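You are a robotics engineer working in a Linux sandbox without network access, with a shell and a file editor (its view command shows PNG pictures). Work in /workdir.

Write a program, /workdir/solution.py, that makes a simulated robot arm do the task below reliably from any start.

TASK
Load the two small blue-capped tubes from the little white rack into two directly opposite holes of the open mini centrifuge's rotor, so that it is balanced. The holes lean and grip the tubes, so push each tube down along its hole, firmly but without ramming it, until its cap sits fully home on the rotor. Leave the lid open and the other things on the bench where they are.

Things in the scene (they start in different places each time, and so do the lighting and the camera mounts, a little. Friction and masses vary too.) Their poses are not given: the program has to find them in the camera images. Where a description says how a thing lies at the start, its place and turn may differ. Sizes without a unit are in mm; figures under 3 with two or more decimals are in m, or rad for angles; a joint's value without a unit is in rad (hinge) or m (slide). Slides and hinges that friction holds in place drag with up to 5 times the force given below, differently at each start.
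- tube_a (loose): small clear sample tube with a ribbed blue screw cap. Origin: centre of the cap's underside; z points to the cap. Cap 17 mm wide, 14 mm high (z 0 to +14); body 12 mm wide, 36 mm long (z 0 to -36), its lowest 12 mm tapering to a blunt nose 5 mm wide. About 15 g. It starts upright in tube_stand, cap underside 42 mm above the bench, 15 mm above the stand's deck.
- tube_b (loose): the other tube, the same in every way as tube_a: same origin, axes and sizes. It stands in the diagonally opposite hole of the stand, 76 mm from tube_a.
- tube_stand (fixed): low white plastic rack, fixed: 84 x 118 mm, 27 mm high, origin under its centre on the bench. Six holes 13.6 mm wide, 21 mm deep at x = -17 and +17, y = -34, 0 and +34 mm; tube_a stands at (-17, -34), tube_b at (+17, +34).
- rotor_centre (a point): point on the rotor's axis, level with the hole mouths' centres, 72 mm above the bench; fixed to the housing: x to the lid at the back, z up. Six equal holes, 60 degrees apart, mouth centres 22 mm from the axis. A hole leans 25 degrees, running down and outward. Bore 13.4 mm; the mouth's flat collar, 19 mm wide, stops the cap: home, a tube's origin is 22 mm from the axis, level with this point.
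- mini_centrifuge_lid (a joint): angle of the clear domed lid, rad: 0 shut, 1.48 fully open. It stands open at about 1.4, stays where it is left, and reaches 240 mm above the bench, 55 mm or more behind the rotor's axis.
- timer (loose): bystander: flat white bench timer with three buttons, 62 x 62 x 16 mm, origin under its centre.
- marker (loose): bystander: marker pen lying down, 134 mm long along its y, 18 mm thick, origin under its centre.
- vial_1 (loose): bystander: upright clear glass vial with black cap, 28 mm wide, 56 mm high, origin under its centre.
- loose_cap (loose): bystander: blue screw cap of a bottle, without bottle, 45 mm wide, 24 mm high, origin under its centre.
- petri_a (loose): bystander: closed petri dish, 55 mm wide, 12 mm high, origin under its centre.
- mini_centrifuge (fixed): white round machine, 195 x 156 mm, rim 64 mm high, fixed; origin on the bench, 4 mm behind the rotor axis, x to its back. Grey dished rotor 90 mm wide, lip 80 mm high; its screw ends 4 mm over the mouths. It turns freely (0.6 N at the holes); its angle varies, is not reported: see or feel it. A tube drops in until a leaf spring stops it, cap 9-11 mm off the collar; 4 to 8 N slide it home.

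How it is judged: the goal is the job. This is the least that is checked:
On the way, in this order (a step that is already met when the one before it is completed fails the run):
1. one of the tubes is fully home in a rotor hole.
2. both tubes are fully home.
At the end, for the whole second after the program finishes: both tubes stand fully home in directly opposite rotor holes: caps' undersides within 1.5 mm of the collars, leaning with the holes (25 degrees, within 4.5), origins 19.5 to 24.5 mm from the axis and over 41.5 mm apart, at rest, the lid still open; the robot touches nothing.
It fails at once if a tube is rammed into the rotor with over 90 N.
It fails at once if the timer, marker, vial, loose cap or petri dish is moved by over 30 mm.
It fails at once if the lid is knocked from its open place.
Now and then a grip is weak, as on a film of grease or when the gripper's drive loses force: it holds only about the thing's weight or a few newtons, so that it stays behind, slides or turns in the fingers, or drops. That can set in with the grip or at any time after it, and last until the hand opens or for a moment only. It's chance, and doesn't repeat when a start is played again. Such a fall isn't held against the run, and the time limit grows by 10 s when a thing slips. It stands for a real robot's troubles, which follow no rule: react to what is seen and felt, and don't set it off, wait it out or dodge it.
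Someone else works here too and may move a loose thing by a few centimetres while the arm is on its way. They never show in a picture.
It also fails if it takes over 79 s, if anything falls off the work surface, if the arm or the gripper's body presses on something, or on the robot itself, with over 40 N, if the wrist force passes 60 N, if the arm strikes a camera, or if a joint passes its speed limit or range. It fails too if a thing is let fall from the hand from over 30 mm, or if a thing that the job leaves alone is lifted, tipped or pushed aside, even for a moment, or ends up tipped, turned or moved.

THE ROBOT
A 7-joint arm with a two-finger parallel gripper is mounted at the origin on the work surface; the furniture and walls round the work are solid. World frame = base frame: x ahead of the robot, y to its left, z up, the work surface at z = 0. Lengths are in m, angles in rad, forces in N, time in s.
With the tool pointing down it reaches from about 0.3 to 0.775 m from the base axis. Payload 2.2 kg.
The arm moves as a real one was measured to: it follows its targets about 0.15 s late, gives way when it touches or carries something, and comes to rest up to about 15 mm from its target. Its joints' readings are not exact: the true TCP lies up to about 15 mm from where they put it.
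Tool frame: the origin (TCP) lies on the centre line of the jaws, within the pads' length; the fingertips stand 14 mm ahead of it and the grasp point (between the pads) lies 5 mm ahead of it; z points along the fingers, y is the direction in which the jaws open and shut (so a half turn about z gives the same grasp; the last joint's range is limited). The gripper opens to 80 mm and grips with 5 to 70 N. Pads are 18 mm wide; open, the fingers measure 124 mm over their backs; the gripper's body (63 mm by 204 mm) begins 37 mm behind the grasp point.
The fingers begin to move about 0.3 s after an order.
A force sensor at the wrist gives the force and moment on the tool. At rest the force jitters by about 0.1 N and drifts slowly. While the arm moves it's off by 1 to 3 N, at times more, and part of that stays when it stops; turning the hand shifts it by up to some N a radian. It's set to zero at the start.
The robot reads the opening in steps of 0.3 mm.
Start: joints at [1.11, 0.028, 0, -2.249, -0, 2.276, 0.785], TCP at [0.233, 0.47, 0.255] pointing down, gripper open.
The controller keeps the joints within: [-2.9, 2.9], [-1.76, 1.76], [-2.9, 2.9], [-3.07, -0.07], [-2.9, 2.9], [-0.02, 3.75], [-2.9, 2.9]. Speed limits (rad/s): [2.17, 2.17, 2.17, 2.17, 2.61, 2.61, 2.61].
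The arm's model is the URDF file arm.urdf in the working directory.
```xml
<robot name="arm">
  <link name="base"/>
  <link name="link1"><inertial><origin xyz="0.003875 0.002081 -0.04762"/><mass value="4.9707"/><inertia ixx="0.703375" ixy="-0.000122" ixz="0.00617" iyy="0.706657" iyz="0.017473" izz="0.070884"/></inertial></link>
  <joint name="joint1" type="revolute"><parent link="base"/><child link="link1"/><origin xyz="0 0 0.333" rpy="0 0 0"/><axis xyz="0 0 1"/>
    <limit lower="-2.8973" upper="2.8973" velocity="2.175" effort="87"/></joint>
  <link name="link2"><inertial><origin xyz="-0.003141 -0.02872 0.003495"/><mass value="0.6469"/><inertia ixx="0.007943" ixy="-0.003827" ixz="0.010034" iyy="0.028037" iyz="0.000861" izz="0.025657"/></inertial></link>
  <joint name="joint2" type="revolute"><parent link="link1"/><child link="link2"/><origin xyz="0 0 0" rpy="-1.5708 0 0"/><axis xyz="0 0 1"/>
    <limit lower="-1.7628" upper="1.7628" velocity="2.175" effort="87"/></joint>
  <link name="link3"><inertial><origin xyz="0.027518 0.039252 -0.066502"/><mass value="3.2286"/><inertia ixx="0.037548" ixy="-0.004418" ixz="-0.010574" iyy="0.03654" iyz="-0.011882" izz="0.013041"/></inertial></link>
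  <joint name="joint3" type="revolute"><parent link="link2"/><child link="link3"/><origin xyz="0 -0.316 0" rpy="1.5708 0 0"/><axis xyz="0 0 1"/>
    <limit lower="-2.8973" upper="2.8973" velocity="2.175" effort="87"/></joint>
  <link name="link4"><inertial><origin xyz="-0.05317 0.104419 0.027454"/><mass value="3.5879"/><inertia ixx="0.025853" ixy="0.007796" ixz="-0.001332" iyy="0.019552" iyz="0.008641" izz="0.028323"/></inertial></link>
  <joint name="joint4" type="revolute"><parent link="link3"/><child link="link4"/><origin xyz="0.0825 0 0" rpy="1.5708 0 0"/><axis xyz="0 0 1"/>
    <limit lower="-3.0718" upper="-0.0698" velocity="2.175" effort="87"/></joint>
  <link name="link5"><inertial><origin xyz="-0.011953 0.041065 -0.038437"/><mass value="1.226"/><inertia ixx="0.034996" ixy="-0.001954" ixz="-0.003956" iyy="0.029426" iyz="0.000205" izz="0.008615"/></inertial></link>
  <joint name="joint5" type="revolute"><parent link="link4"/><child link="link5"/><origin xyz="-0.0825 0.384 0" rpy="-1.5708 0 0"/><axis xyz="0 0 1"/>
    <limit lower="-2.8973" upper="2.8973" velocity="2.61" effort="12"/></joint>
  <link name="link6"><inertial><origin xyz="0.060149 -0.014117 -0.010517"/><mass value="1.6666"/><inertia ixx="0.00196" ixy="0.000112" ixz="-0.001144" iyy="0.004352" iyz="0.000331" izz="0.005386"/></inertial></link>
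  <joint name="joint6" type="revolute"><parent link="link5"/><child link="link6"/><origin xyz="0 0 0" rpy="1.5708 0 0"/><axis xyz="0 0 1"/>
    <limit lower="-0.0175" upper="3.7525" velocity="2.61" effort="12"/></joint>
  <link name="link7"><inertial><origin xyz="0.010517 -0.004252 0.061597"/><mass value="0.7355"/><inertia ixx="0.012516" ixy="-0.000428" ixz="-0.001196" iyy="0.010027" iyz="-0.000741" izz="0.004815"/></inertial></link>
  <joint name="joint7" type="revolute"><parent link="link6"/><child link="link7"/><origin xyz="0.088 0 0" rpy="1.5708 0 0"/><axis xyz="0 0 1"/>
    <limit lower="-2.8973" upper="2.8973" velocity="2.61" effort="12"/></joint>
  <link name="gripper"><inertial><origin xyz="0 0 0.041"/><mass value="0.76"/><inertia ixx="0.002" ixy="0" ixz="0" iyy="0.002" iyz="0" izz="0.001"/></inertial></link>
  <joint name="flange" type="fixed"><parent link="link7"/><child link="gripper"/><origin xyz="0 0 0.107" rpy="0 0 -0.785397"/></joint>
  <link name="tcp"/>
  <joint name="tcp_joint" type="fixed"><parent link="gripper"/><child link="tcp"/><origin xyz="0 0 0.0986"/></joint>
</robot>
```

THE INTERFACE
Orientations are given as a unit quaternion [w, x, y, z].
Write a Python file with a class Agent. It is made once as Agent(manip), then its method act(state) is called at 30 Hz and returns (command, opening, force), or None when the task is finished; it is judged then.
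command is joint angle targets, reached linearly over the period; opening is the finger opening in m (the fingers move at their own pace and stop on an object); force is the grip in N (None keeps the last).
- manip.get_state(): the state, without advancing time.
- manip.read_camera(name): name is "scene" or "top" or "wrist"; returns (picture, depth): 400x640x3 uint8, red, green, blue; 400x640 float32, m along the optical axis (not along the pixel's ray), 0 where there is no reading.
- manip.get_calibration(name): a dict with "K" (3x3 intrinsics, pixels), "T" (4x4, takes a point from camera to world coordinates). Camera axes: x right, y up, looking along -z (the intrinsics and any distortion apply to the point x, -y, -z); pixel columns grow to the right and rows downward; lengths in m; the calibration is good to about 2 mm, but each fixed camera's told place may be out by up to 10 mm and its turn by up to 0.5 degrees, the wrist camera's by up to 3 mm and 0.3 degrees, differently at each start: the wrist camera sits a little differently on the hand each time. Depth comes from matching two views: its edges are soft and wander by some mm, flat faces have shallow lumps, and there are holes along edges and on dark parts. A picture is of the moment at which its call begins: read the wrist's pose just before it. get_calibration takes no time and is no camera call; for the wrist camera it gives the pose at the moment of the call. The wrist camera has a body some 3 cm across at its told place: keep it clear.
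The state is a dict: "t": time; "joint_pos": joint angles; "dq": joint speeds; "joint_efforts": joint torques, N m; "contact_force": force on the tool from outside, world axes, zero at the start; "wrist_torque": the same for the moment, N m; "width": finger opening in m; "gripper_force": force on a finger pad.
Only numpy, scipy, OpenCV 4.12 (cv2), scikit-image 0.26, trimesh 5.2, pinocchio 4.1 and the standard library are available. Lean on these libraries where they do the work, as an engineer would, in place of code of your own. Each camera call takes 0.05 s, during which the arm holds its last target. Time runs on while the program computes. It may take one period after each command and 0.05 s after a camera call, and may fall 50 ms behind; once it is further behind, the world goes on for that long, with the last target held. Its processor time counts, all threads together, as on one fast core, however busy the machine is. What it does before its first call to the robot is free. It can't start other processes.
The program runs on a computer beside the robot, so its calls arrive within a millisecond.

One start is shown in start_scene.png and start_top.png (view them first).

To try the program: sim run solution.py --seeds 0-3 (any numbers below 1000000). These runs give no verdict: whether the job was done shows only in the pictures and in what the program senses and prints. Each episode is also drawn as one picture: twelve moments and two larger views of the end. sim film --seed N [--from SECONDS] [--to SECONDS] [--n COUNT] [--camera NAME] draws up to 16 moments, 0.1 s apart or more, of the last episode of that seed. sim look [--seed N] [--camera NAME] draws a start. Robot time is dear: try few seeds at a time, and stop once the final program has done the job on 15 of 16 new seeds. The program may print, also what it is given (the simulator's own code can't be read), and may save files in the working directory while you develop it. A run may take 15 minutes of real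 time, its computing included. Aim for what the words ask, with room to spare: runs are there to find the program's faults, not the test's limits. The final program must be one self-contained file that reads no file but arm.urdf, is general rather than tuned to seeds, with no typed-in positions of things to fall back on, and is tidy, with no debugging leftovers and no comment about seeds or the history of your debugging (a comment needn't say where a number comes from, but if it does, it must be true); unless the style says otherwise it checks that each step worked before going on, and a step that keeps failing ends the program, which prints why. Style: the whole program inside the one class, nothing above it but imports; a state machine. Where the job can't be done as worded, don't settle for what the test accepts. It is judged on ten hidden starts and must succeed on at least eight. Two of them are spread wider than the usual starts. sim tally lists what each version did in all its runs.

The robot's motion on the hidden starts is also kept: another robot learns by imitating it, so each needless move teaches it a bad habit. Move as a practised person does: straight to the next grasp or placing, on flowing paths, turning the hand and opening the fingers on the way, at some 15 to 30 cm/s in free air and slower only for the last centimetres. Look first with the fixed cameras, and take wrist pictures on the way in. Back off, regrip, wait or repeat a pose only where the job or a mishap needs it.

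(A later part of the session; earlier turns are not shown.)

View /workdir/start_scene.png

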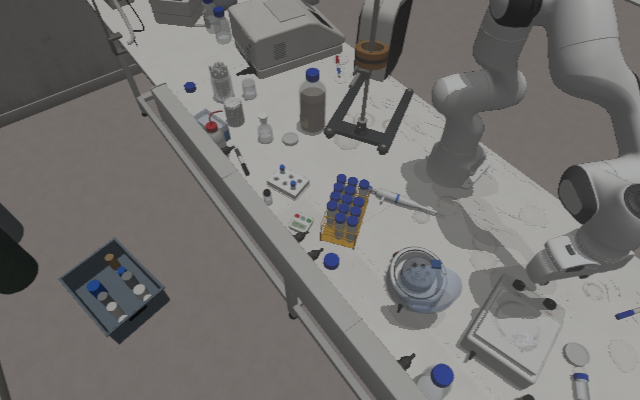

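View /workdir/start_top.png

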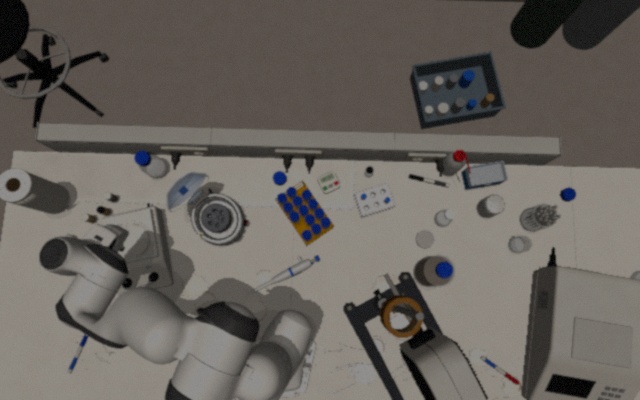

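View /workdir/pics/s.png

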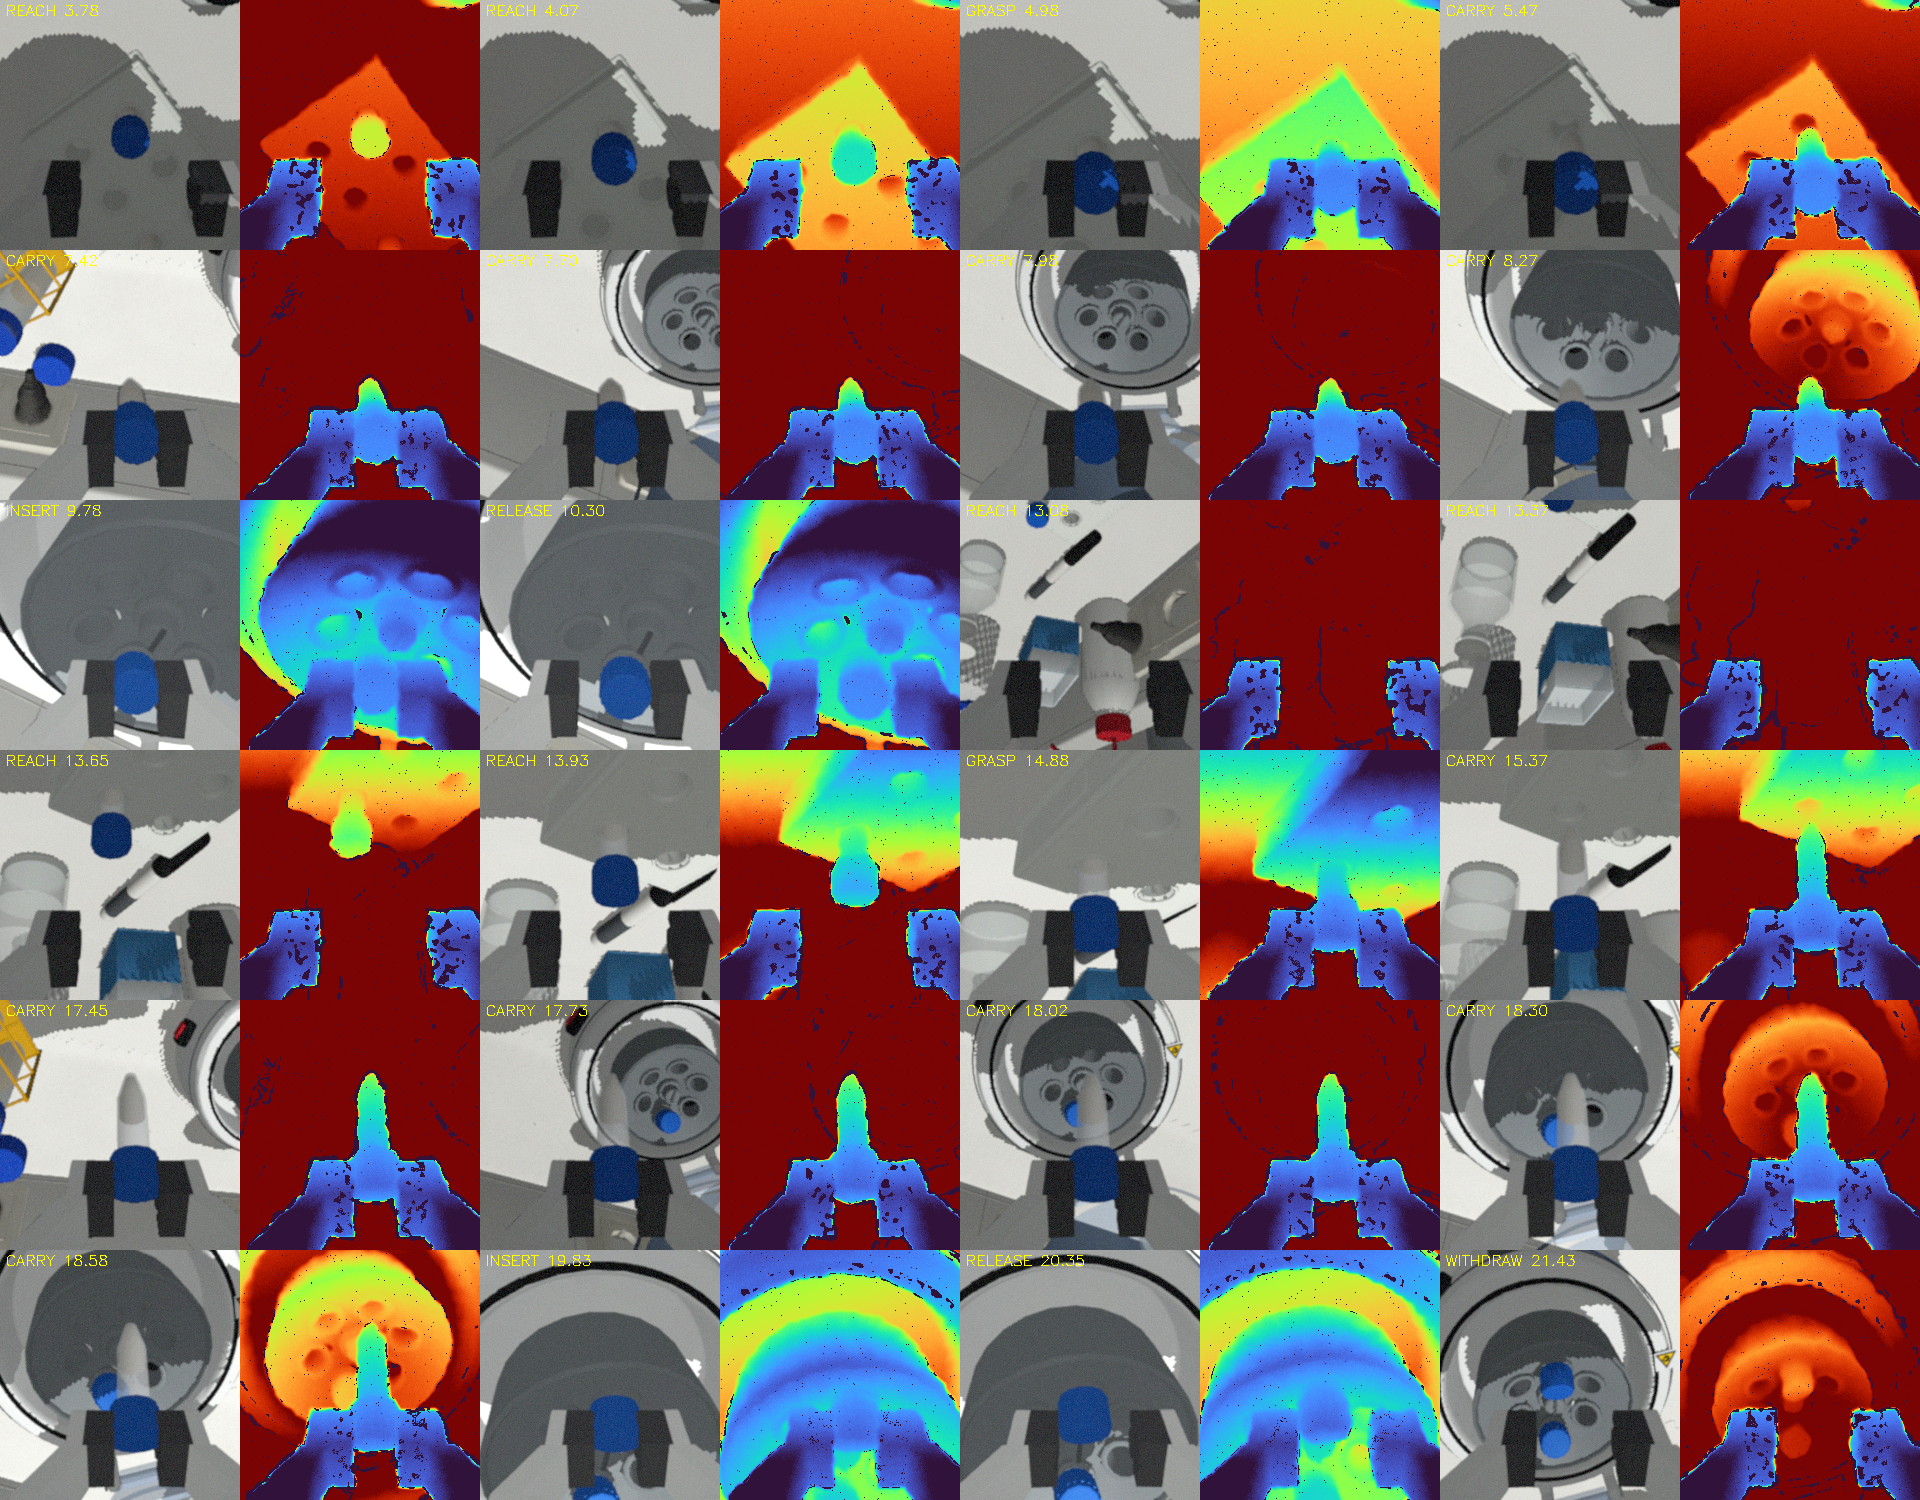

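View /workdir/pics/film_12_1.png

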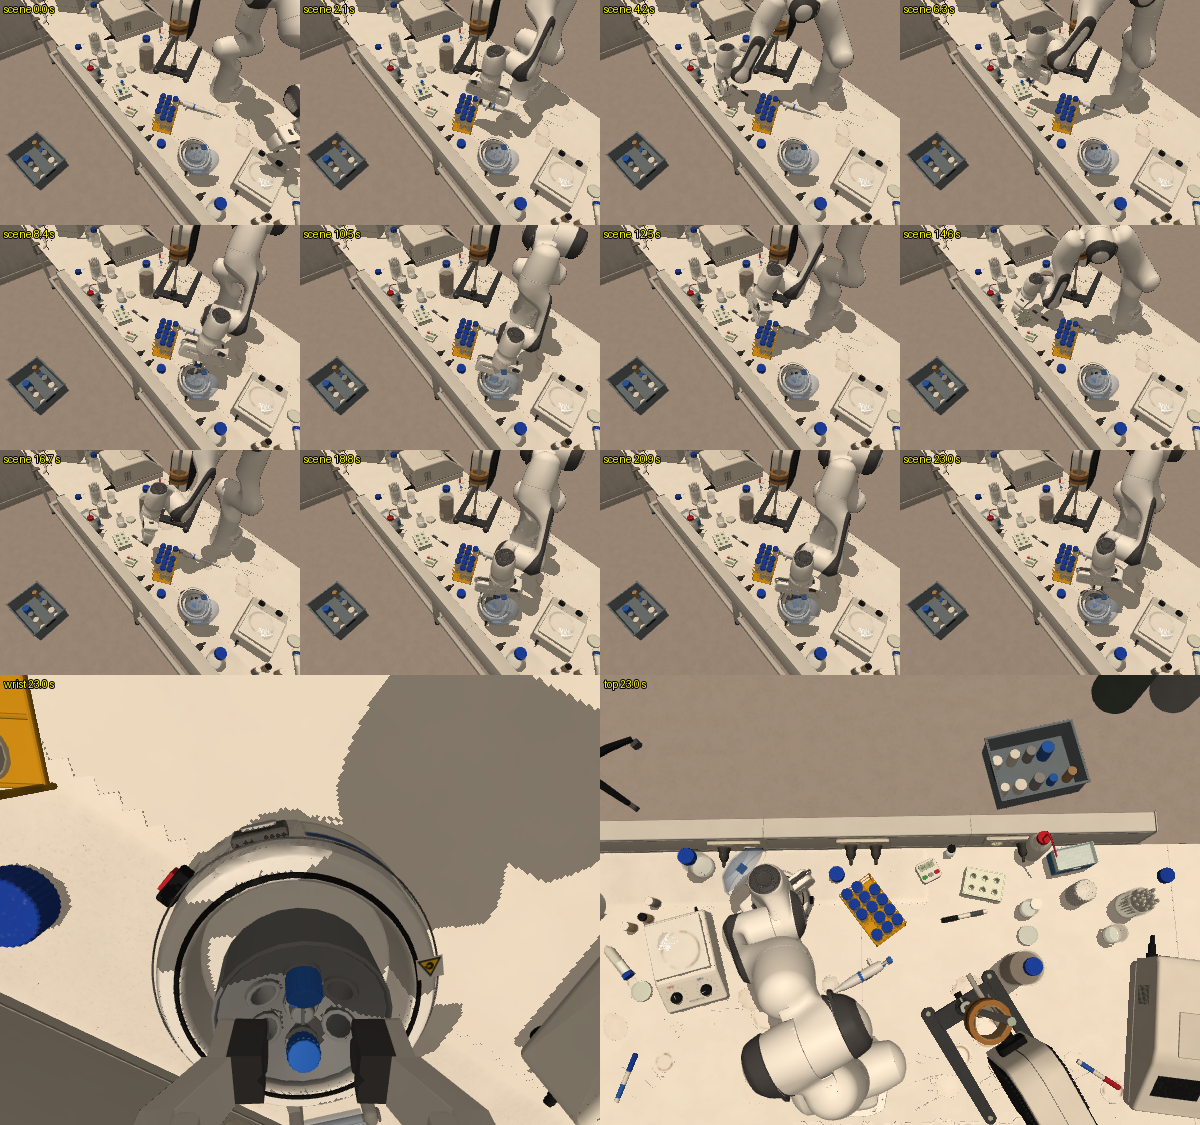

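```bash
cd /workdir; cp solution.py dev/v1.py; for k in 1845751 1897459; do cp data/run_$k.pkl data/v1_$k.pkl; done; cat > dev/hy.py <<'E'
import sys;sys.path.insert(0,'.')
from c import *
from v1 import Agent
from off import M
import pinocchio as pin
from scipy.optimize import least_squares
OBS=[];TR=[]
for si,key in enumerate(('1845751','1897459')):
    d=pickle.load(open('data/start_%s.pkl'%key,'rb'))
    log,pics=pickle.load(open('data/p1_%s.pkl'%key,'rb'));r=pickle.load(open('data/v1_%s.pkl'%key,'rb'))
    for sts,ps in (([l[3] for l in log],[p[1:4] for p in pics]),([l['st'] for l in r['log']],[(p['st'],p['i'],p['z']) for p in r['pics'] if p['cam']=='wrist' and p['name'] in('REACH','CARRY','SURVEY','WITHDRAW')])):
        a=Agent(M(d));a.act(d['state'])
        sts=sorted(sts+[p[0] for p in ps],key=lambda s:s['t']);T=np.array([s['t'] for s in sts]);TR.append(np.array([s['joint_pos'] for s in sts]))
        for st,i,z in ps:
            a.manip=M(dict(state=st,wrist=(i,z,None)));a.look();v=a.look();C=v['camera'];o=dict(run=len(TR)-1,seed=si,t=st['t'],k=np.searchsorted(T,st['t']),q=st['joint_pos'],dq=st['dq'],tau=st['joint_efforts'],mount=a.mount,n=C.rotation[2].copy(),h=C.translation[2],lm={})
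            if a.in_view(a.rotor,40) and a.find_rotor(v): a.rotor_views=0;a.find_rotor(v);o['lm'][0]=C.actInv(a.rotor)
            for j in(0,1):
                if st['width']>.03 and a.in_view(a.tubes[j],30):
                    t=a.find_racked(v,a.tubes[j])
                    if t is not None and (len(TR)%2==0 or j==1):
                        o['lm'][j+1]=C.actInv(t);P=v['points'].reshape(-1,3);rr=np.hypot(*(P[:,:2]-t[:2]).T)
                        print('captop',np.median(P[(rr<.004)&(P[:,2]>.05),2]).round(4),'deck',np.median(P[(rr<.03)&(abs(P[:,2]-.027)<.003),2]).round(4))
            OBS.append(o)
pickle.dump((OBS,TR),open('data/obs.pkl','wb'))
E
python dev/hy.py 2>&1 | tail -22
cat > dev/hy2.py <<'E'
from c import *
from v1 import Agent
from scipy.optimize import least_squares
OBS,TR=pickle.load(open('data/obs.pkl','rb'));a=Agent(None)
def hyst(Q,w,kind):
    h=np.zeros(7);H=[h]
    for d in np.diff(Q,axis=0):
        h=np.clip(h+d/w,-1,1) if kind=='play' else h+(np.sign(d)-h)*(1-np.exp(-abs(d)/w));H.append(h)
    return np.array(H)
def res(x,H,show=False):
    r=[];L={}
    for o in OBS:
        a.joint_offset=x[7*o['seed']:7*o['seed']+7]+x[14:21]*H[o['run']][o['k']]+x[21]*o['dq']+x[22]*o['tau']/30;C=a.pose(o['q'])*o['mount']
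        r+=list((C.rotation@o['n'])[:2]*300)+[(C.translation[2]-o['h'])*1e3]
        for k,p in o['lm'].items(): L.setdefault((o['seed'],k),[]).append(C.act(p)[:2]*1e3)
    n=len(r)
    for v in L.values():
        r+=list((v-np.mean(v,0)).ravel())
        if show: print((v-np.mean(v,0)).T.round(1))
    if show: print(np.std(r[:n]),np.std(r[n:]))
    return np.r_[r,x*20]
best=None
for kind,w in [('play',1e9)]+[(k,w) for k in('play','dahl') for w in(.002,.005,.01,.02,.04,.08)]:
    H=[hyst(Q,w,kind) for Q in TR];s=least_squares(res,np.zeros(23),args=(H,),loss='soft_l1',f_scale=.5,x_scale=.01);print(kind,w,round(s.cost,1),s.x[14:])
    if best is None or s.cost<best[0]:best=s.cost,s.x,H
print(best[1][:14].reshape(2,7));res(best[1],best[2],1)
E
python dev/hy2.py
```

```text
play 1000000000.0 21.4 [ 0.     -0.     -0.      0.      0.     -0.     -0.      0.0001 -0.001 ]
play 0.002 20.6 [ 0.0019 -0.      0.0002  0.      0.0012  0.0003  0.0003  0.0002 -0.001 ]
play 0.005 20.5 [ 0.0034  0.      0.0003  0.0001  0.0013  0.0002  0.0006  0.0002 -0.0011]
play 0.01 20.6 [ 0.0067  0.0001  0.0005  0.0002  0.0013  0.0002  0.0006  0.0001 -0.0012]
play 0.02 20.7 [ 0.0093  0.0002  0.0005  0.0002  0.0011  0.0003  0.0004 -0.     -0.0013]
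play 0.04 20.6 [ 0.0111  0.0003  0.0006  0.0003  0.0011  0.0005 -0.0003 -0.0001 -0.0015]
play 0.08 19.7 [ 0.0103  0.0006  0.0009  0.0006  0.0007  0.0014 -0.0003  0.0001 -0.0018]
dahl 0.002 20.5 [ 0.0016 -0.      0.0003  0.      0.0012  0.0004  0.0002  0.0002 -0.001 ]
dahl 0.005 20.5 [ 0.0034  0.      0.0003  0.0001  0.0013  0.0003  0.0005  0.0002 -0.0011]
dahl 0.01 20.5 [ 0.0055  0.0001  0.0005  0.0002  0.0013  0.0003  0.0006  0.0001 -0.0012]
dahl 0.02 20.6 [ 0.0078  0.0002  0.0008  0.0003  0.0012  0.0004  0.0005  0.     -0.0013]
dahl 0.04 20.5 [ 0.01    0.0004  0.001   0.0004  0.001   0.0006  0.0003 -0.     -0.0016]
dahl 0.08 19.9 [ 0.0106  0.0006  0.0013  0.0007  0.0008  0.0013 -0.      0.0001 -0.0019]
[[-0.0037  0.0015  0.0039 -0.0068  0.0203 -0.0113  0.0018]
 [-0.0045  0.001   0.0038 -0.0091  0.0255 -0.0098  0.0004]]
0.5959778839670696 nan
numpy/_core/_methods.py:222: RuntimeWarning: Degrees of freedom <= 0 for slice
  ret = _var(a, axis=axis, dtype=dtype, out=out, ddof=ddof,
numpy/_core/_methods.py:180: RuntimeWarning: invalid value encountered in divide
  arrmean = um.true_divide(arrmean, div, out=arrmean,
numpy/_core/_methods.py:214: RuntimeWarning: invalid value encountered in scalar divide
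  ret = ret.dtype.type(ret / rcount)
```

```bash
cd /workdir; sed -i 's/a.manip=M(dict/a.sensed=st;a.manip=M(dict/' dev/hy.py; python dev/hy.py 2>&1 | tail -22;python dev/hy2.py
```

```text
captop 0.056 deck 0.0269
captop 0.056 deck 0.0269
captop 0.056 deck 0.027
captop 0.056 deck 0.0272
captop 0.0559 deck 0.0271
captop 0.0555 deck 0.0269
captop 0.0559 deck 0.0269
captop 0.0557 deck 0.0269
captop 0.0558 deck 0.0269
captop 0.0557 deck 0.0269
captop 0.0558 deck 0.0269
captop 0.0558 deck 0.0269
captop 0.0557 deck 0.0269
captop 0.0559 deck 0.0269
captop 0.0558 deck 0.0269
captop 0.056 deck 0.027
captop 0.0558 deck 0.0269
captop 0.0558 deck 0.0269
captop 0.0559 deck 0.0271
captop 0.0557 deck 0.0268
captop 0.0555 deck 0.0269
captop 0.0559 deck 0.027
play 1000000000.0 30.5 [-0.      0.      0.     -0.      0.     -0.     -0.      0.0002 -0.0021]
play 0.002 28.8 [-0.0001 -0.0001  0.     -0.0001  0.0012  0.0005  0.0011  0.0003 -0.0021]
play 0.005 28.8 [-0.0001 -0.      0.0001  0.      0.0012  0.0004  0.0013  0.0003 -0.0022]
play 0.01 29.0 [-0.0001  0.      0.      0.0001  0.0011  0.0004  0.0014  0.0002 -0.0022]
play 0.02 29.1 [-0.0001  0.0001  0.0002  0.0001  0.0009  0.0004  0.0013  0.0002 -0.0023]
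play 0.04 29.0 [-0.0002  0.0003  0.0003  0.0002  0.0008  0.0006  0.0007  0.0001 -0.0025]
play 0.08 27.5 [-0.0003  0.0005  0.0003  0.0004  0.0005  0.0012 -0.0001  0.     -0.0024]
dahl 0.002 28.6 [-0.0002 -0.      0.0001 -0.0001  0.0012  0.0006  0.0012  0.0003 -0.0021]
dahl 0.005 28.7 [-0.0001 -0.      0.0001 -0.      0.0012  0.0005  0.0014  0.0003 -0.0021]
dahl 0.01 28.9 [-0.0001  0.      0.0001  0.      0.0011  0.0004  0.0015  0.0003 -0.0022]
dahl 0.02 29.0 [-0.0002  0.0001  0.0002  0.0001  0.001   0.0005  0.0015  0.0002 -0.0023]
dahl 0.04 28.8 [-0.0002  0.0003  0.0003  0.0002  0.0007  0.0007  0.0012  0.0001 -0.0024]
dahl 0.08 27.8 [-0.0003  0.0005  0.0003  0.0005  0.0006  0.0011  0.0004  0.     -0.0026]
[[-0.0034 -0.      0.0042 -0.0077  0.0198 -0.0105  0.0016]
 [-0.0014 -0.0003  0.0046 -0.0097  0.0242 -0.0092  0.0003]]
[[ 0.2  0.1  0.5  0.5 -0.1 -0.3 -0.3 -1.3 -0.1  0.   0.4  0.4  0.3 -0.1 -0.2 -0.4  0.3  0.3 -0.2]
 [-0.2 -0.2 -0.2  0.5  0.2  0.   0.1 -0.3  0.   0.  -0.2 -0.3 -0.  -0.2  0.5  0.2  0.2  0.3 -0.3]]
[[-0.   0.   0.   0.   0.1  0.1  0.1 -0.2 -0.1]
 [ 0.2  0.1  0.1  0.1  0.2  0.1  0.2 -0.6 -0.4]]
[[-0.2  0.1  0.2]
 [ 0.1  0.  -0.1]]
[[ 0.2  0.4  0.7  0.   0.2  0.1 -0.2 -2.8  0.3  0.1  0.4  0.5 -0.2  0.  -0.1  0.3  0.6 -0.6]
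 [ 0.  -0.6 -0.5 -0.3  0.2 -0.1 -0.3  0.7  0.4  0.1 -0.3 -0.2  0.3  0.2  0.1  0.1  0.3 -0.3]]
[[-0.   0.2  0.3  0.3  0.3  0.3  0.3  0.4 -0.6 -0.8 -0.3 -0.4 -0.1]
 [ 0.4 -0.  -0.1 -0.1 -0.1 -0.1 -0.  -0.1  1.1  0.3 -0.2 -0.3 -0.7]]
[[-0.2  0.   0.1  0.1]
 [ 0.7  0.3 -0.4 -0.6]]
0.5823938453563445 0.4107876783762891
```

```bash
cd /workdir; cat > dev/kf.py <<'E'
import sys;sys.path.insert(0,'.')
from c import *
from v1 import Agent as A0
from off import M
import pinocchio as pin,time
from scipy.optimize import least_squares
class A(A0):
    P=None;QN=.001;RT=.001;RH=.0002
    def level(s,q,depth):
        if s.P is None: s.P=np.diag([.012]*7+[.003]*3)**2;s.lq=q
        tool=s.pose(q)
        tilt,h=s.bench_plane(s.cloud(s.rays[::8,::8],depth[::8,::8],tool*s.mount),tool.translation)
        s.P=s.P+np.diag([s.QN**2*np.linalg.norm(q-s.lq)]*7+[0]*3);s.lq=q
        H=np.c_[s.jacobian(q,s.tcp)[2:5],np.vstack([np.zeros(3),tool.rotation[:2]])]
        G=s.P@H.T@np.linalg.inv(H@s.P@H.T+np.diag([s.RH,s.RT,s.RT])**2);x=G@np.r_[-h,tilt[:2]];s.P=s.P-G@H@s.P
        s.joint_offset=s.joint_offset+x[:7];s.mount=pin.SE3(pin.exp3(x[7:]),np.zeros(3))*s.mount;s.res=np.r_[-h,tilt[:2]]-H@x;s.inn=np.r_[-h,tilt[:2]]
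    def dist(s,P,o,ax):
        p=P-o;z=p@ax;r=np.sqrt(np.maximum((p*p).sum(1)-z*z,0))
        def box(a,b): return np.hypot(np.maximum(a,0),np.maximum(b,0))+np.minimum(np.maximum(a,b),0)
        return np.minimum(box(r-.0083,abs(z-.007)-.0069),box(r-np.interp(z,[-.036,-.024],[.0023,.0058]),abs(z+.018)-.018))
    def fit(s,v,o,ax,free):
        cam=v['camera'];c=o+.007*ax
        lab,bl=s.blue_blobs(v['picture'])
        rays=[s.unit(cam.rotation@(np.linalg.solve(s.intrinsics,[*b[2],1])*[1,-1,-1])) for b in bl]
        k=np.argmin([np.linalg.norm(np.cross(r,c-cam.translation)) for r in rays]);ray=rays[k]
        m=cv2.erode(np.uint8(lab==bl[k][0]),np.ones((9,9)))>0
        P=v['points'][m&(v['depth']>0)][::3];d=np.median((P-cam.translation)@ray)+.007
        if free:
            Q=v['points'][::2,::2].reshape(-1,3);Q=Q[np.linalg.norm(Q-c,axis=1)<.046];T=(Q-v['tool'].translation)@v['tool'].rotation
            Q=Q[(abs(T[:,1])<.0045)&(np.linalg.norm(Q-c,axis=1)>.013)];P=np.vstack([P,Q])
        def un(x):
            a=s.unit(ax+x[1:4]*free);return cam.translation+ray*(d+x[0])+x[4:]-.007*a,a
        r=least_squares(lambda x:np.r_[s.dist(P,*un(x)),x[1:4]*.001,x[4:]*3],np.zeros(7),loss='cauchy',f_scale=.0005,x_scale=[.001,.03,.03,.03,.001,.001,.001],max_nfev=12)
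        return *un(r.x),np.median(abs(r.fun)),len(P),r.x[4:]
for key in('1845751','1897459'):
  d=pickle.load(open('data/start_%s.pkl'%key,'rb'));r=pickle.load(open('data/v1_%s.pkl'%key,'rb'))
  ends=[(l['st']['t'],l['st']['joint_pos']) for l,m in zip(r['log'][1:],r['log']) if l['name']!=m['name'] and l['name'] in('CARRY','RELEASE')]
  for qn,rt in ((.0003,.002),(.002,.001)):
    a=A(M(d));a.QN=qn;a.RT=rt;a.act(d['state']);print(key,qn)
    for p in r['pics'][2:]:
        st=p['st'];a.sensed=st;a.manip=M(dict(state=st,wrist=(p['i'],p['z'],None)));v=a.look()
        e=[q for t,q in ends if t>=st['t']-.6];lm=None;s=''
        if p['name']=='REACH': lm=a.find_racked(v,a.tubes[p['loaded']])
        elif a.in_view(a.rotor,30):
            a.rotor_views=0
            if a.find_rotor(v): lm=a.rotor
        if qn==.002 and p['name']!='REACH':
            T=v['tool'];t0=time.time()
            if p['name']=='CARRY':
                o,ax,*x=a.fit(v,T.act(p['held'][0]),T.rotation@p['held'][1],1);s='held',((T.actInv(o)-p['held'][0])*1e3).round(1),np.degrees(np.cross(p['held'][1],T.rotation.T@ax)).round(1),(x[2]*1e3).round(1),round(time.time()-t0,3)
            elif p['name']!='GRASP':
                s=[]
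                for k in ((0,1) if p['name']=='WITHDRAW' else (p['loaded'],)):
                    m,ax=a.hole(p['hole_angle']+np.pi*k);o,ax,*x=a.fit(v,m,ax,0);s+=['z %.1f r %.1f rotz %.1f'%(o[2]*1e3,np.hypot(*(o-a.rotor)[:2])*1e3,a.rotor[2]*1e3)]
        print('%.2f'%st['t'],p['name'],(a.inn*1e3).round(1),(a.res*1e3).round(1),None if lm is None or not e else (a.pose(e[0]).actInv(lm)*1e3).round(1),*s)
    print(a.joint_offset)
E
OPENBLAS_NUM_THREADS=1 python dev/kf.py
```

```text
1845751 0.0003
1.13 REACH [ 0.2  0.9 -1.5] [ 0.   0.5 -0.6] None
3.32 REACH [-0.2 -0.3  0.3] [-0.  -0.1  0.1] None
3.60 REACH [-0.   0.1 -1.1] [-0.  -0.1 -0.7] [-4.   0.1 18.5]
3.88 REACH [-0.1  0.3 -0.4] [-0.   0.1 -0.3] [-3.8 -0.  18.4]
4.17 REACH [ 0.1  0.2 -0.3] [ 0.   0.1 -0.2] [-3.8 -0.1 18.5]
5.08 GRASP [ 0.1  0.7 -0.4] [ 0.1  0.5 -0.2] None
5.57 CARRY [-0.1  0.2  0.1] [-0.1  0.1  0. ] None
7.62 CARRY [-0.1  5.3  5.2] [0.  0.7 0.8] [19.7  4.4 14.8]
7.90 CARRY [-0.   1.3  1.9] [0.  0.7 1. ] [19.3  4.5 14.6]
8.18 CARRY [0.1 1.1 0.7] [0.  0.7 0.5] [19.2  4.2 14.9]
8.47 CARRY [-0.1  0.8  1.4] [-0.   0.6  0.9] [19.2  4.2 14.6]
8.75 CARRY [0.  0.6 0.7] [0.  0.4 0.6] [19.2  4.4 14.8]
10.00 INSERT [0.1 1.  0.4] [0.1 0.8 0.3] [19.4  4.2 14.9]
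10.52 RELEASE [0.  1.  0.7] [0.  0.8 0.6] [19.3  4.4 14.8]
13.27 REACH [-0.   0.3 -0.6] [-0.   0.2 -0.4] None
13.55 REACH [ 0.  -0.2 -0.2] [ 0.  -0.2 -0.2] None
13.83 REACH [-0.1 -0.  -0.2] [-0.1 -0.1 -0.2] [ 6.1 -0.5 16.9]
14.12 REACH [-0.  -0.1 -0.1] [-0.  -0.1 -0.1] [ 6.4 -0.4 16.7]
15.07 GRASP [-0.4  0.7  3. ] [-0.2  0.6  2.5] None
15.55 CARRY [-0.  -0.5 -0.5] [-0.  -0.5 -0.5] None
17.60 CARRY [-0.1 -1.6 -0.7] [-0.  -1.  -0.8] [-14.9  -3.1  17. ]
17.88 CARRY [-0.  -1.3 -0.8] [-0.  -0.9 -0.7] [-15.5  -2.3  17.1]
18.17 CARRY [-0.  -0.4 -0.7] [-0.  -0.3 -0.6] [-15.1  -2.5  17.3]
18.45 CARRY [-0.1 -0.7  0.3] [-0.1 -0.5  0.2] [-15.5  -2.6  17.2]
18.73 CARRY [-0.  -0.4 -0.1] [ 0.  -0.4 -0. ] [-15.3  -2.6  17.3]
19.98 INSERT [ 0.3  0.5 -1. ] [ 0.2  0.3 -0.7] None
20.50 RELEASE [ 0.1  0.  -0.5] [ 0.1 -0.  -0.4] None
21.58 WITHDRAW [ 0.  -0.2 -0.4] [ 0.  -0.2 -0.4] None
[ 0.      0.0068  0.0045 -0.0039  0.0187 -0.0105 -0.0002]
1845751 0.002
1.13 REACH [ 0.2  0.8 -1.9] [-0.   0.2 -0.2] None
3.32 REACH [-0.6  0.1  0.7] [-0. -0. -0.] None
3.60 REACH [-0.2 -0.1 -0.9] [-0.  -0.1 -0.4] [-4.   0.1 18.6]
3.88 REACH [-0.2  0.1 -0.1] [-0.  -0.  -0.1] [-3.8 -0.  18.5]
4.17 REACH [ 0.  -0.1 -0.1] [ 0. -0. -0.] [-3.8 -0.1 18.5]
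5.08 GRASP [ 0.1  0.6 -0.2] [ 0.   0.3 -0.1] None
5.57 CARRY [-0.2  0.1  0.2] [-0. -0.  0.] None held [ 0.8 -0.1  0.3] [ 1.1 -0.2  0.2] [ 0.9 -0.3 -0. ] 0.039
7.62 CARRY [0.2 5.2 5.5] [0.  0.2 0.2] [19.8  4.7 14.8] held [ 1.  -0.3  0.2] [2.3 0.5 0.5] [-0.  -0.1 -0.9] 0.037
7.90 CARRY [-0.   0.7  1.2] [0.  0.3 0.4] [19.4  4.8 14.7] held [ 1.1 -0.   0.2] [1.6 0.  0.4] [-0.  -0.  -1.1] 0.032
8.18 CARRY [0.1 0.7 0. ] [0.  0.3 0.1] [19.3  4.3 15. ] held [ 1.  -0.3  0.2] [1.8 0.6 0.4] [ 0.  -0.4 -0.9] 0.035
8.47 CARRY [-0.2  0.3  0.9] [-0.   0.2  0.2] [19.3  4.2 14.7] held [ 1.1 -0.1  0.2] [1.6 0.7 0.4] [ 0.  -0.1 -1. ] 0.038
8.75 CARRY [ 0.   0.2 -0. ] [0.  0.1 0. ] [19.2  4.4 14.9] held [1.2 0.1 0.3] [1.  0.2 0.2] [ 0.  -0.1 -1.3] 0.032
10.00 INSERT [ 0.   0.5 -0.3] [-0.   0.2 -0.1] [19.3  4.1 14.9] z 71.8 r 22.7 rotz 70.5
10.52 RELEASE [-0.   0.4  0.3] [-0.   0.2  0.2] [19.3  4.4 14.8] z 72.6 r 22.9 rotz 70.5
13.27 REACH [ 0.2 -0.6 -0.8] [-0.  -0.1 -0.1] None
13.55 REACH [ 0.1 -0.7  0.1] [-0.  -0.3  0. ] None
13.83 REACH [-0.1 -0.3 -0. ] [-0.  -0.2 -0.1] [ 6.1 -0.5 16.8]
14.12 REACH [ 0.  -0.2  0.1] [ 0.  -0.1  0.1] [ 6.4 -0.4 16.7]
15.07 GRASP [-0.4  0.8  3.1] [0.  0.3 1.3] None
15.55 CARRY [ 0.3 -0.8 -1.7] [-0.  -0.4 -0.7] None held [ 0.7 -0.2 -0.1] [ 0.5  0.6 -0.2] [-0.  -0.2 -5.4] 0.038
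17.60 CARRY [ 0.  -1.7 -0.6] [-0.  -0.2 -0.1] [-14.8  -3.1  17.3] held [ 0.7 -0.1 -0.1] [ 0.6  0.3 -0.3] [-0.  -0.1 -0.4] 0.031
17.88 CARRY [ 0.  -0.5  0. ] [ 0.  -0.2 -0. ] [-15.4  -2.4  17.2] held [ 0.7 -0.  -0.2] [ 1.1  0.1 -0.5] [-0.1 -0.  -0.2] 0.032
18.17 CARRY [-0.   0.2  0. ] [-0.   0.1  0. ] [-15.1  -2.5  17.4] held [ 0.7 -0.2 -0.1] [ 1.   0.4 -0.5] [-0.  -0.2 -0.1] 0.023
18.45 CARRY [-0.2 -0.4  0.9] [ 0.  -0.1  0.3] [-15.5  -2.7  17.3] held [ 0.7 -0.2 -0.1] [ 0.6  0.1 -0.3] [-0.   0.1  0.8] 0.026
18.73 CARRY [ 0.1 -0.1  0. ] [ 0.  -0.1  0. ] [-15.3  -2.6  17.4] held [ 0.8 -0.2 -0.1] [ 0.5  0.1 -0.2] [0.8 1.8 0. ] 0.036
19.98 INSERT [ 0.3  0.7 -0.9] [ 0.   0.2 -0.2] None z 71.9 r 21.3 rotz 70.4
20.50 RELEASE [-0.1 -0.1  0. ] [-0. -0.  0.] [-15.3  -2.8  17.5] z 73.0 r 23.3 rotz 70.6
21.58 WITHDRAW [-0.1 -0.1  0. ] [-0.  -0.  -0.1] None z 73.0 r 23.4 rotz 70.5 z 72.8 r 23.5 rotz 70.5
[ 0.      0.006   0.005  -0.0049  0.018  -0.0107 -0.0008]
1897459 0.0003
0.87 REACH [ 0.   1.  -1.2] [ 0.   0.5 -0.5] None
3.22 REACH [ 0.2  1.2 -5.5] [ 0.   0.2 -1.1] [-2.9  0.1 17.7]
3.50 REACH [ 0.3  0.1 -0.8] [ 0.  -0.1 -0.2] [-3.4 -0.2 18.1]
3.78 REACH [ 0.  -0.2  0.7] [ 0.  -0.1  0.4] [-3.4 -0.  18.1]
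4.07 REACH [ 0.1 -0.4  0.4] [ 0.1 -0.3  0.3] [-3.4 -0.2 18.1]
4.98 GRASP [ 0.1 -1.1  0.8] [ 0.1 -0.8  0.6] None
5.47 CARRY [-0.1  0.4  0.2] [-0.   0.3  0.1] None
7.42 CARRY [-0.1  4.3  3.9] [0.1 0.8 1.3] [19.4  8.3 14.5]
7.70 CARRY [0.  1.6 1.4] [0.  0.8 0.9] [19.3  8.1 14.5]
7.98 CARRY [0.  1.1 1. ] [0.  0.7 0.8] [18.9  7.5 14.7]
8.27 CARRY [-0.2  0.8  1.2] [-0.1  0.6  1. ] [18.7  7.5 14.3]
9.78 INSERT [-0.1  0.8  1.4] [-0.   0.6  1.1] [18.5  7.5 14.4]
10.30 RELEASE [-0.1  0.1  1.2] [-0.1  0.1  1. ] [18.6  7.6 14.3]
13.08 REACH [ 0.4 -1.  -1.2] [ 0.1 -0.5 -0.6] [ 6.2 -0.2 17. ]
13.37 REACH [-0.1 -0.5 -0.7] [-0.  -0.5 -0.6] [ 6.1 -0.  17. ]
13.65 REACH [-0.2  0.2  0.2] [-0.1  0.   0.1] [ 5.7 -0.4 17. ]
13.93 REACH [0.  0.1 0. ] [0.  0.1 0. ] [ 5.7 -0.2 17. ]
14.88 GRASP [ 0.   0.  -0.4] [ 0.   0.  -0.3] None
15.37 CARRY [-0.1  0.2  0.2] [-0.1  0.1  0.2] None
17.45 CARRY [ 0.  -0.1  1.2] [ 0.  -0.1  0.9] [-15.6  -3.7  18.3]
17.73 CARRY [-0.  -0.4  1. ] [-0.  -0.4  0.8] [-16.1  -3.7  18.3]
18.02 CARRY [0.  0.  0.6] [ 0.  -0.   0.5] [-16.2  -3.8  18.3]
18.30 CARRY [-0.1 -0.3  1.7] [-0.1 -0.2  1.3] [-16.1  -3.7  18.2]
18.58 CARRY [-0.  -0.   1.4] [ 0.  -0.   1.2] [-16.4  -3.8  18.2]
19.83 INSERT [0.4 0.3 0.2] [0.3 0.2 0.4] None
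20.35 RELEASE [0.1 0.5 0.5] [0.1 0.4 0.5] [-16.3  -3.8  18.6]
21.43 WITHDRAW [0.  0.4 0.3] [0.  0.3 0.3] None
[ 0.      0.0043  0.0038 -0.0085  0.0185 -0.0087 -0.0009]
1897459 0.002
0.87 REACH [ 0.   1.  -1.5] [-0.   0.3 -0.3] None
3.22 REACH [ 0.   1.7 -5.1] [-0.   0.1 -0.2] [-2.7  0.1 17.7]
3.50 REACH [0.3 0.1 0. ] [0.  0.1 0.1] [-3.2 -0.1 18. ]
3.78 REACH [0.1 0.2 0.6] [0.  0.1 0.3] [-3.3 -0.  18. ]
4.07 REACH [ 0.1 -0.1  0.2] [ 0.  -0.   0.2] [-3.3 -0.2 18.2]
4.98 GRASP [ 0.1 -0.7  0.6] [ 0.  -0.3  0.4] None
5.47 CARRY [-0.1  0.6  0.2] [-0.   0.3 -0. ] None held [ 0.7 -0.5  0.6] [-0.2  0.  -0. ] [ 0.3  1.1 -0. ] 0.05
7.42 CARRY [-0.   2.   3.4] [0.  0.1 0.3] [19.7  8.7 14.6] held [ 1.  -0.1  0.7] [ 1.4 -0.2  0.3] [-1.5 -0.3 -0. ] 0.049
7.70 CARRY [-0.   1.1  0.3] [-0.   0.4  0.1] [19.5  8.4 14.6] held [ 0.7 -0.2  0.6] [-0.  -0.1 -0. ] [-0.  -0.6 -0.7] 0.045
7.98 CARRY [-0.1  0.7  0.3] [-0.   0.3  0.1] [19.   7.8 14.8] held [ 0.8 -0.6  0.7] [1.5 0.2 0.3] [-0.8 -1.3 -0.1] 0.052
8.27 CARRY [-0.3  0.5  0.7] [-0.   0.4  0.1] [18.8  7.6 14.4] held [ 0.9 -0.3  0.6] [0.1 0.  0. ] [-0.  -0.8 -0.8] 0.045
9.78 INSERT [-0.2  0.6  0.8] [-0.   0.2  0.2] [18.4  7.4 14.5] z 71.6 r 22.7 rotz 70.4
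10.30 RELEASE [-0.1 -0.2  0.3] [-0.  -0.1  0.1] [18.5  7.5 14.4] z 72.1 r 22.8 rotz 70.4
13.08 REACH [ 0.8 -2.7 -1.8] [-0.  -0.5 -0.2] [ 6.2  0.  17.2]
13.37 REACH [-0.3 -0.1 -0.2] [-0.  -0.2 -0.2] [ 6.   0.1 17. ]
13.65 REACH [-0.2  0.4  0.5] [-0.   0.1  0.1] [ 5.7 -0.3 16.9]
13.93 REACH [0.1 0.2 0.1] [0.  0.1 0.1] [ 5.7 -0.2 17. ]
14.88 GRASP [ 0.1  0.  -0.4] [ 0.   0.  -0.2] None
15.37 CARRY [-0.1  0.2  0.4] [-0.   0.1  0.1] None held [ 0.4 -0.5  0.7] [ 0.3 -0.7 -0.1] [-0.4 -0.  -7.5] 0.056
17.45 CARRY [ 0.1 -0.1  2.9] [ 0.  -0.1  0.2] [-15.6  -3.6  18.4] held [ 0.3 -0.6  0.6] [ 0.7 -0.6 -0.3] [-0.1 -0.6 -0.3] 0.043
17.73 CARRY [-0.1 -0.4  0.4] [ 0.  -0.2  0.1] [-16.   -3.8  18.4] held [ 0.3 -0.6  0.6] [ 0.4 -0.5 -0.2] [ 0.  -0.7 -0. ] 0.048
18.02 CARRY [ 0.   0.2 -0.1] [ 0.   0.1 -0. ] [-16.1  -3.9  18.3] held [ 0.3 -0.5  0.7] [ 0.5 -0.3 -0.2] [ 0.  -0.6 -0. ] 0.045
18.30 CARRY [-0.1 -0.4  1.1] [ 0.  -0.1  0.3] [-16.1  -3.8  18.2] held [ 0.4 -0.6  0.6] [ 0.1 -0.6 -0. ] [-0.1  0.2  3.2] 0.048
18.58 CARRY [ 0.  -0.   0.4] [ 0.  -0.   0.2] [-16.4  -3.8  18.2] held [ 0.4 -0.4  0.6] [ 0.2 -0.8 -0.1] [1.9 3.7 0. ] 0.049
19.83 INSERT [ 0.4  0.2 -0.9] [ 0.  -0.1 -0.1] None z 72.0 r 22.5 rotz 70.4
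20.35 RELEASE [-0.1  0.2  0. ] [-0.1  0.2 -0. ] [-16.3  -3.9  18.5] z 72.5 r 23.4 rotz 70.4
21.43 WITHDRAW [-0.   0.4 -0.1] [-0.   0.2 -0. ] None z 72.5 r 23.6 rotz 70.4 z 72.6 r 22.9 rotz 70.4
[ 0.      0.0036  0.0054 -0.0089  0.0197 -0.0101 -0.0023]
```

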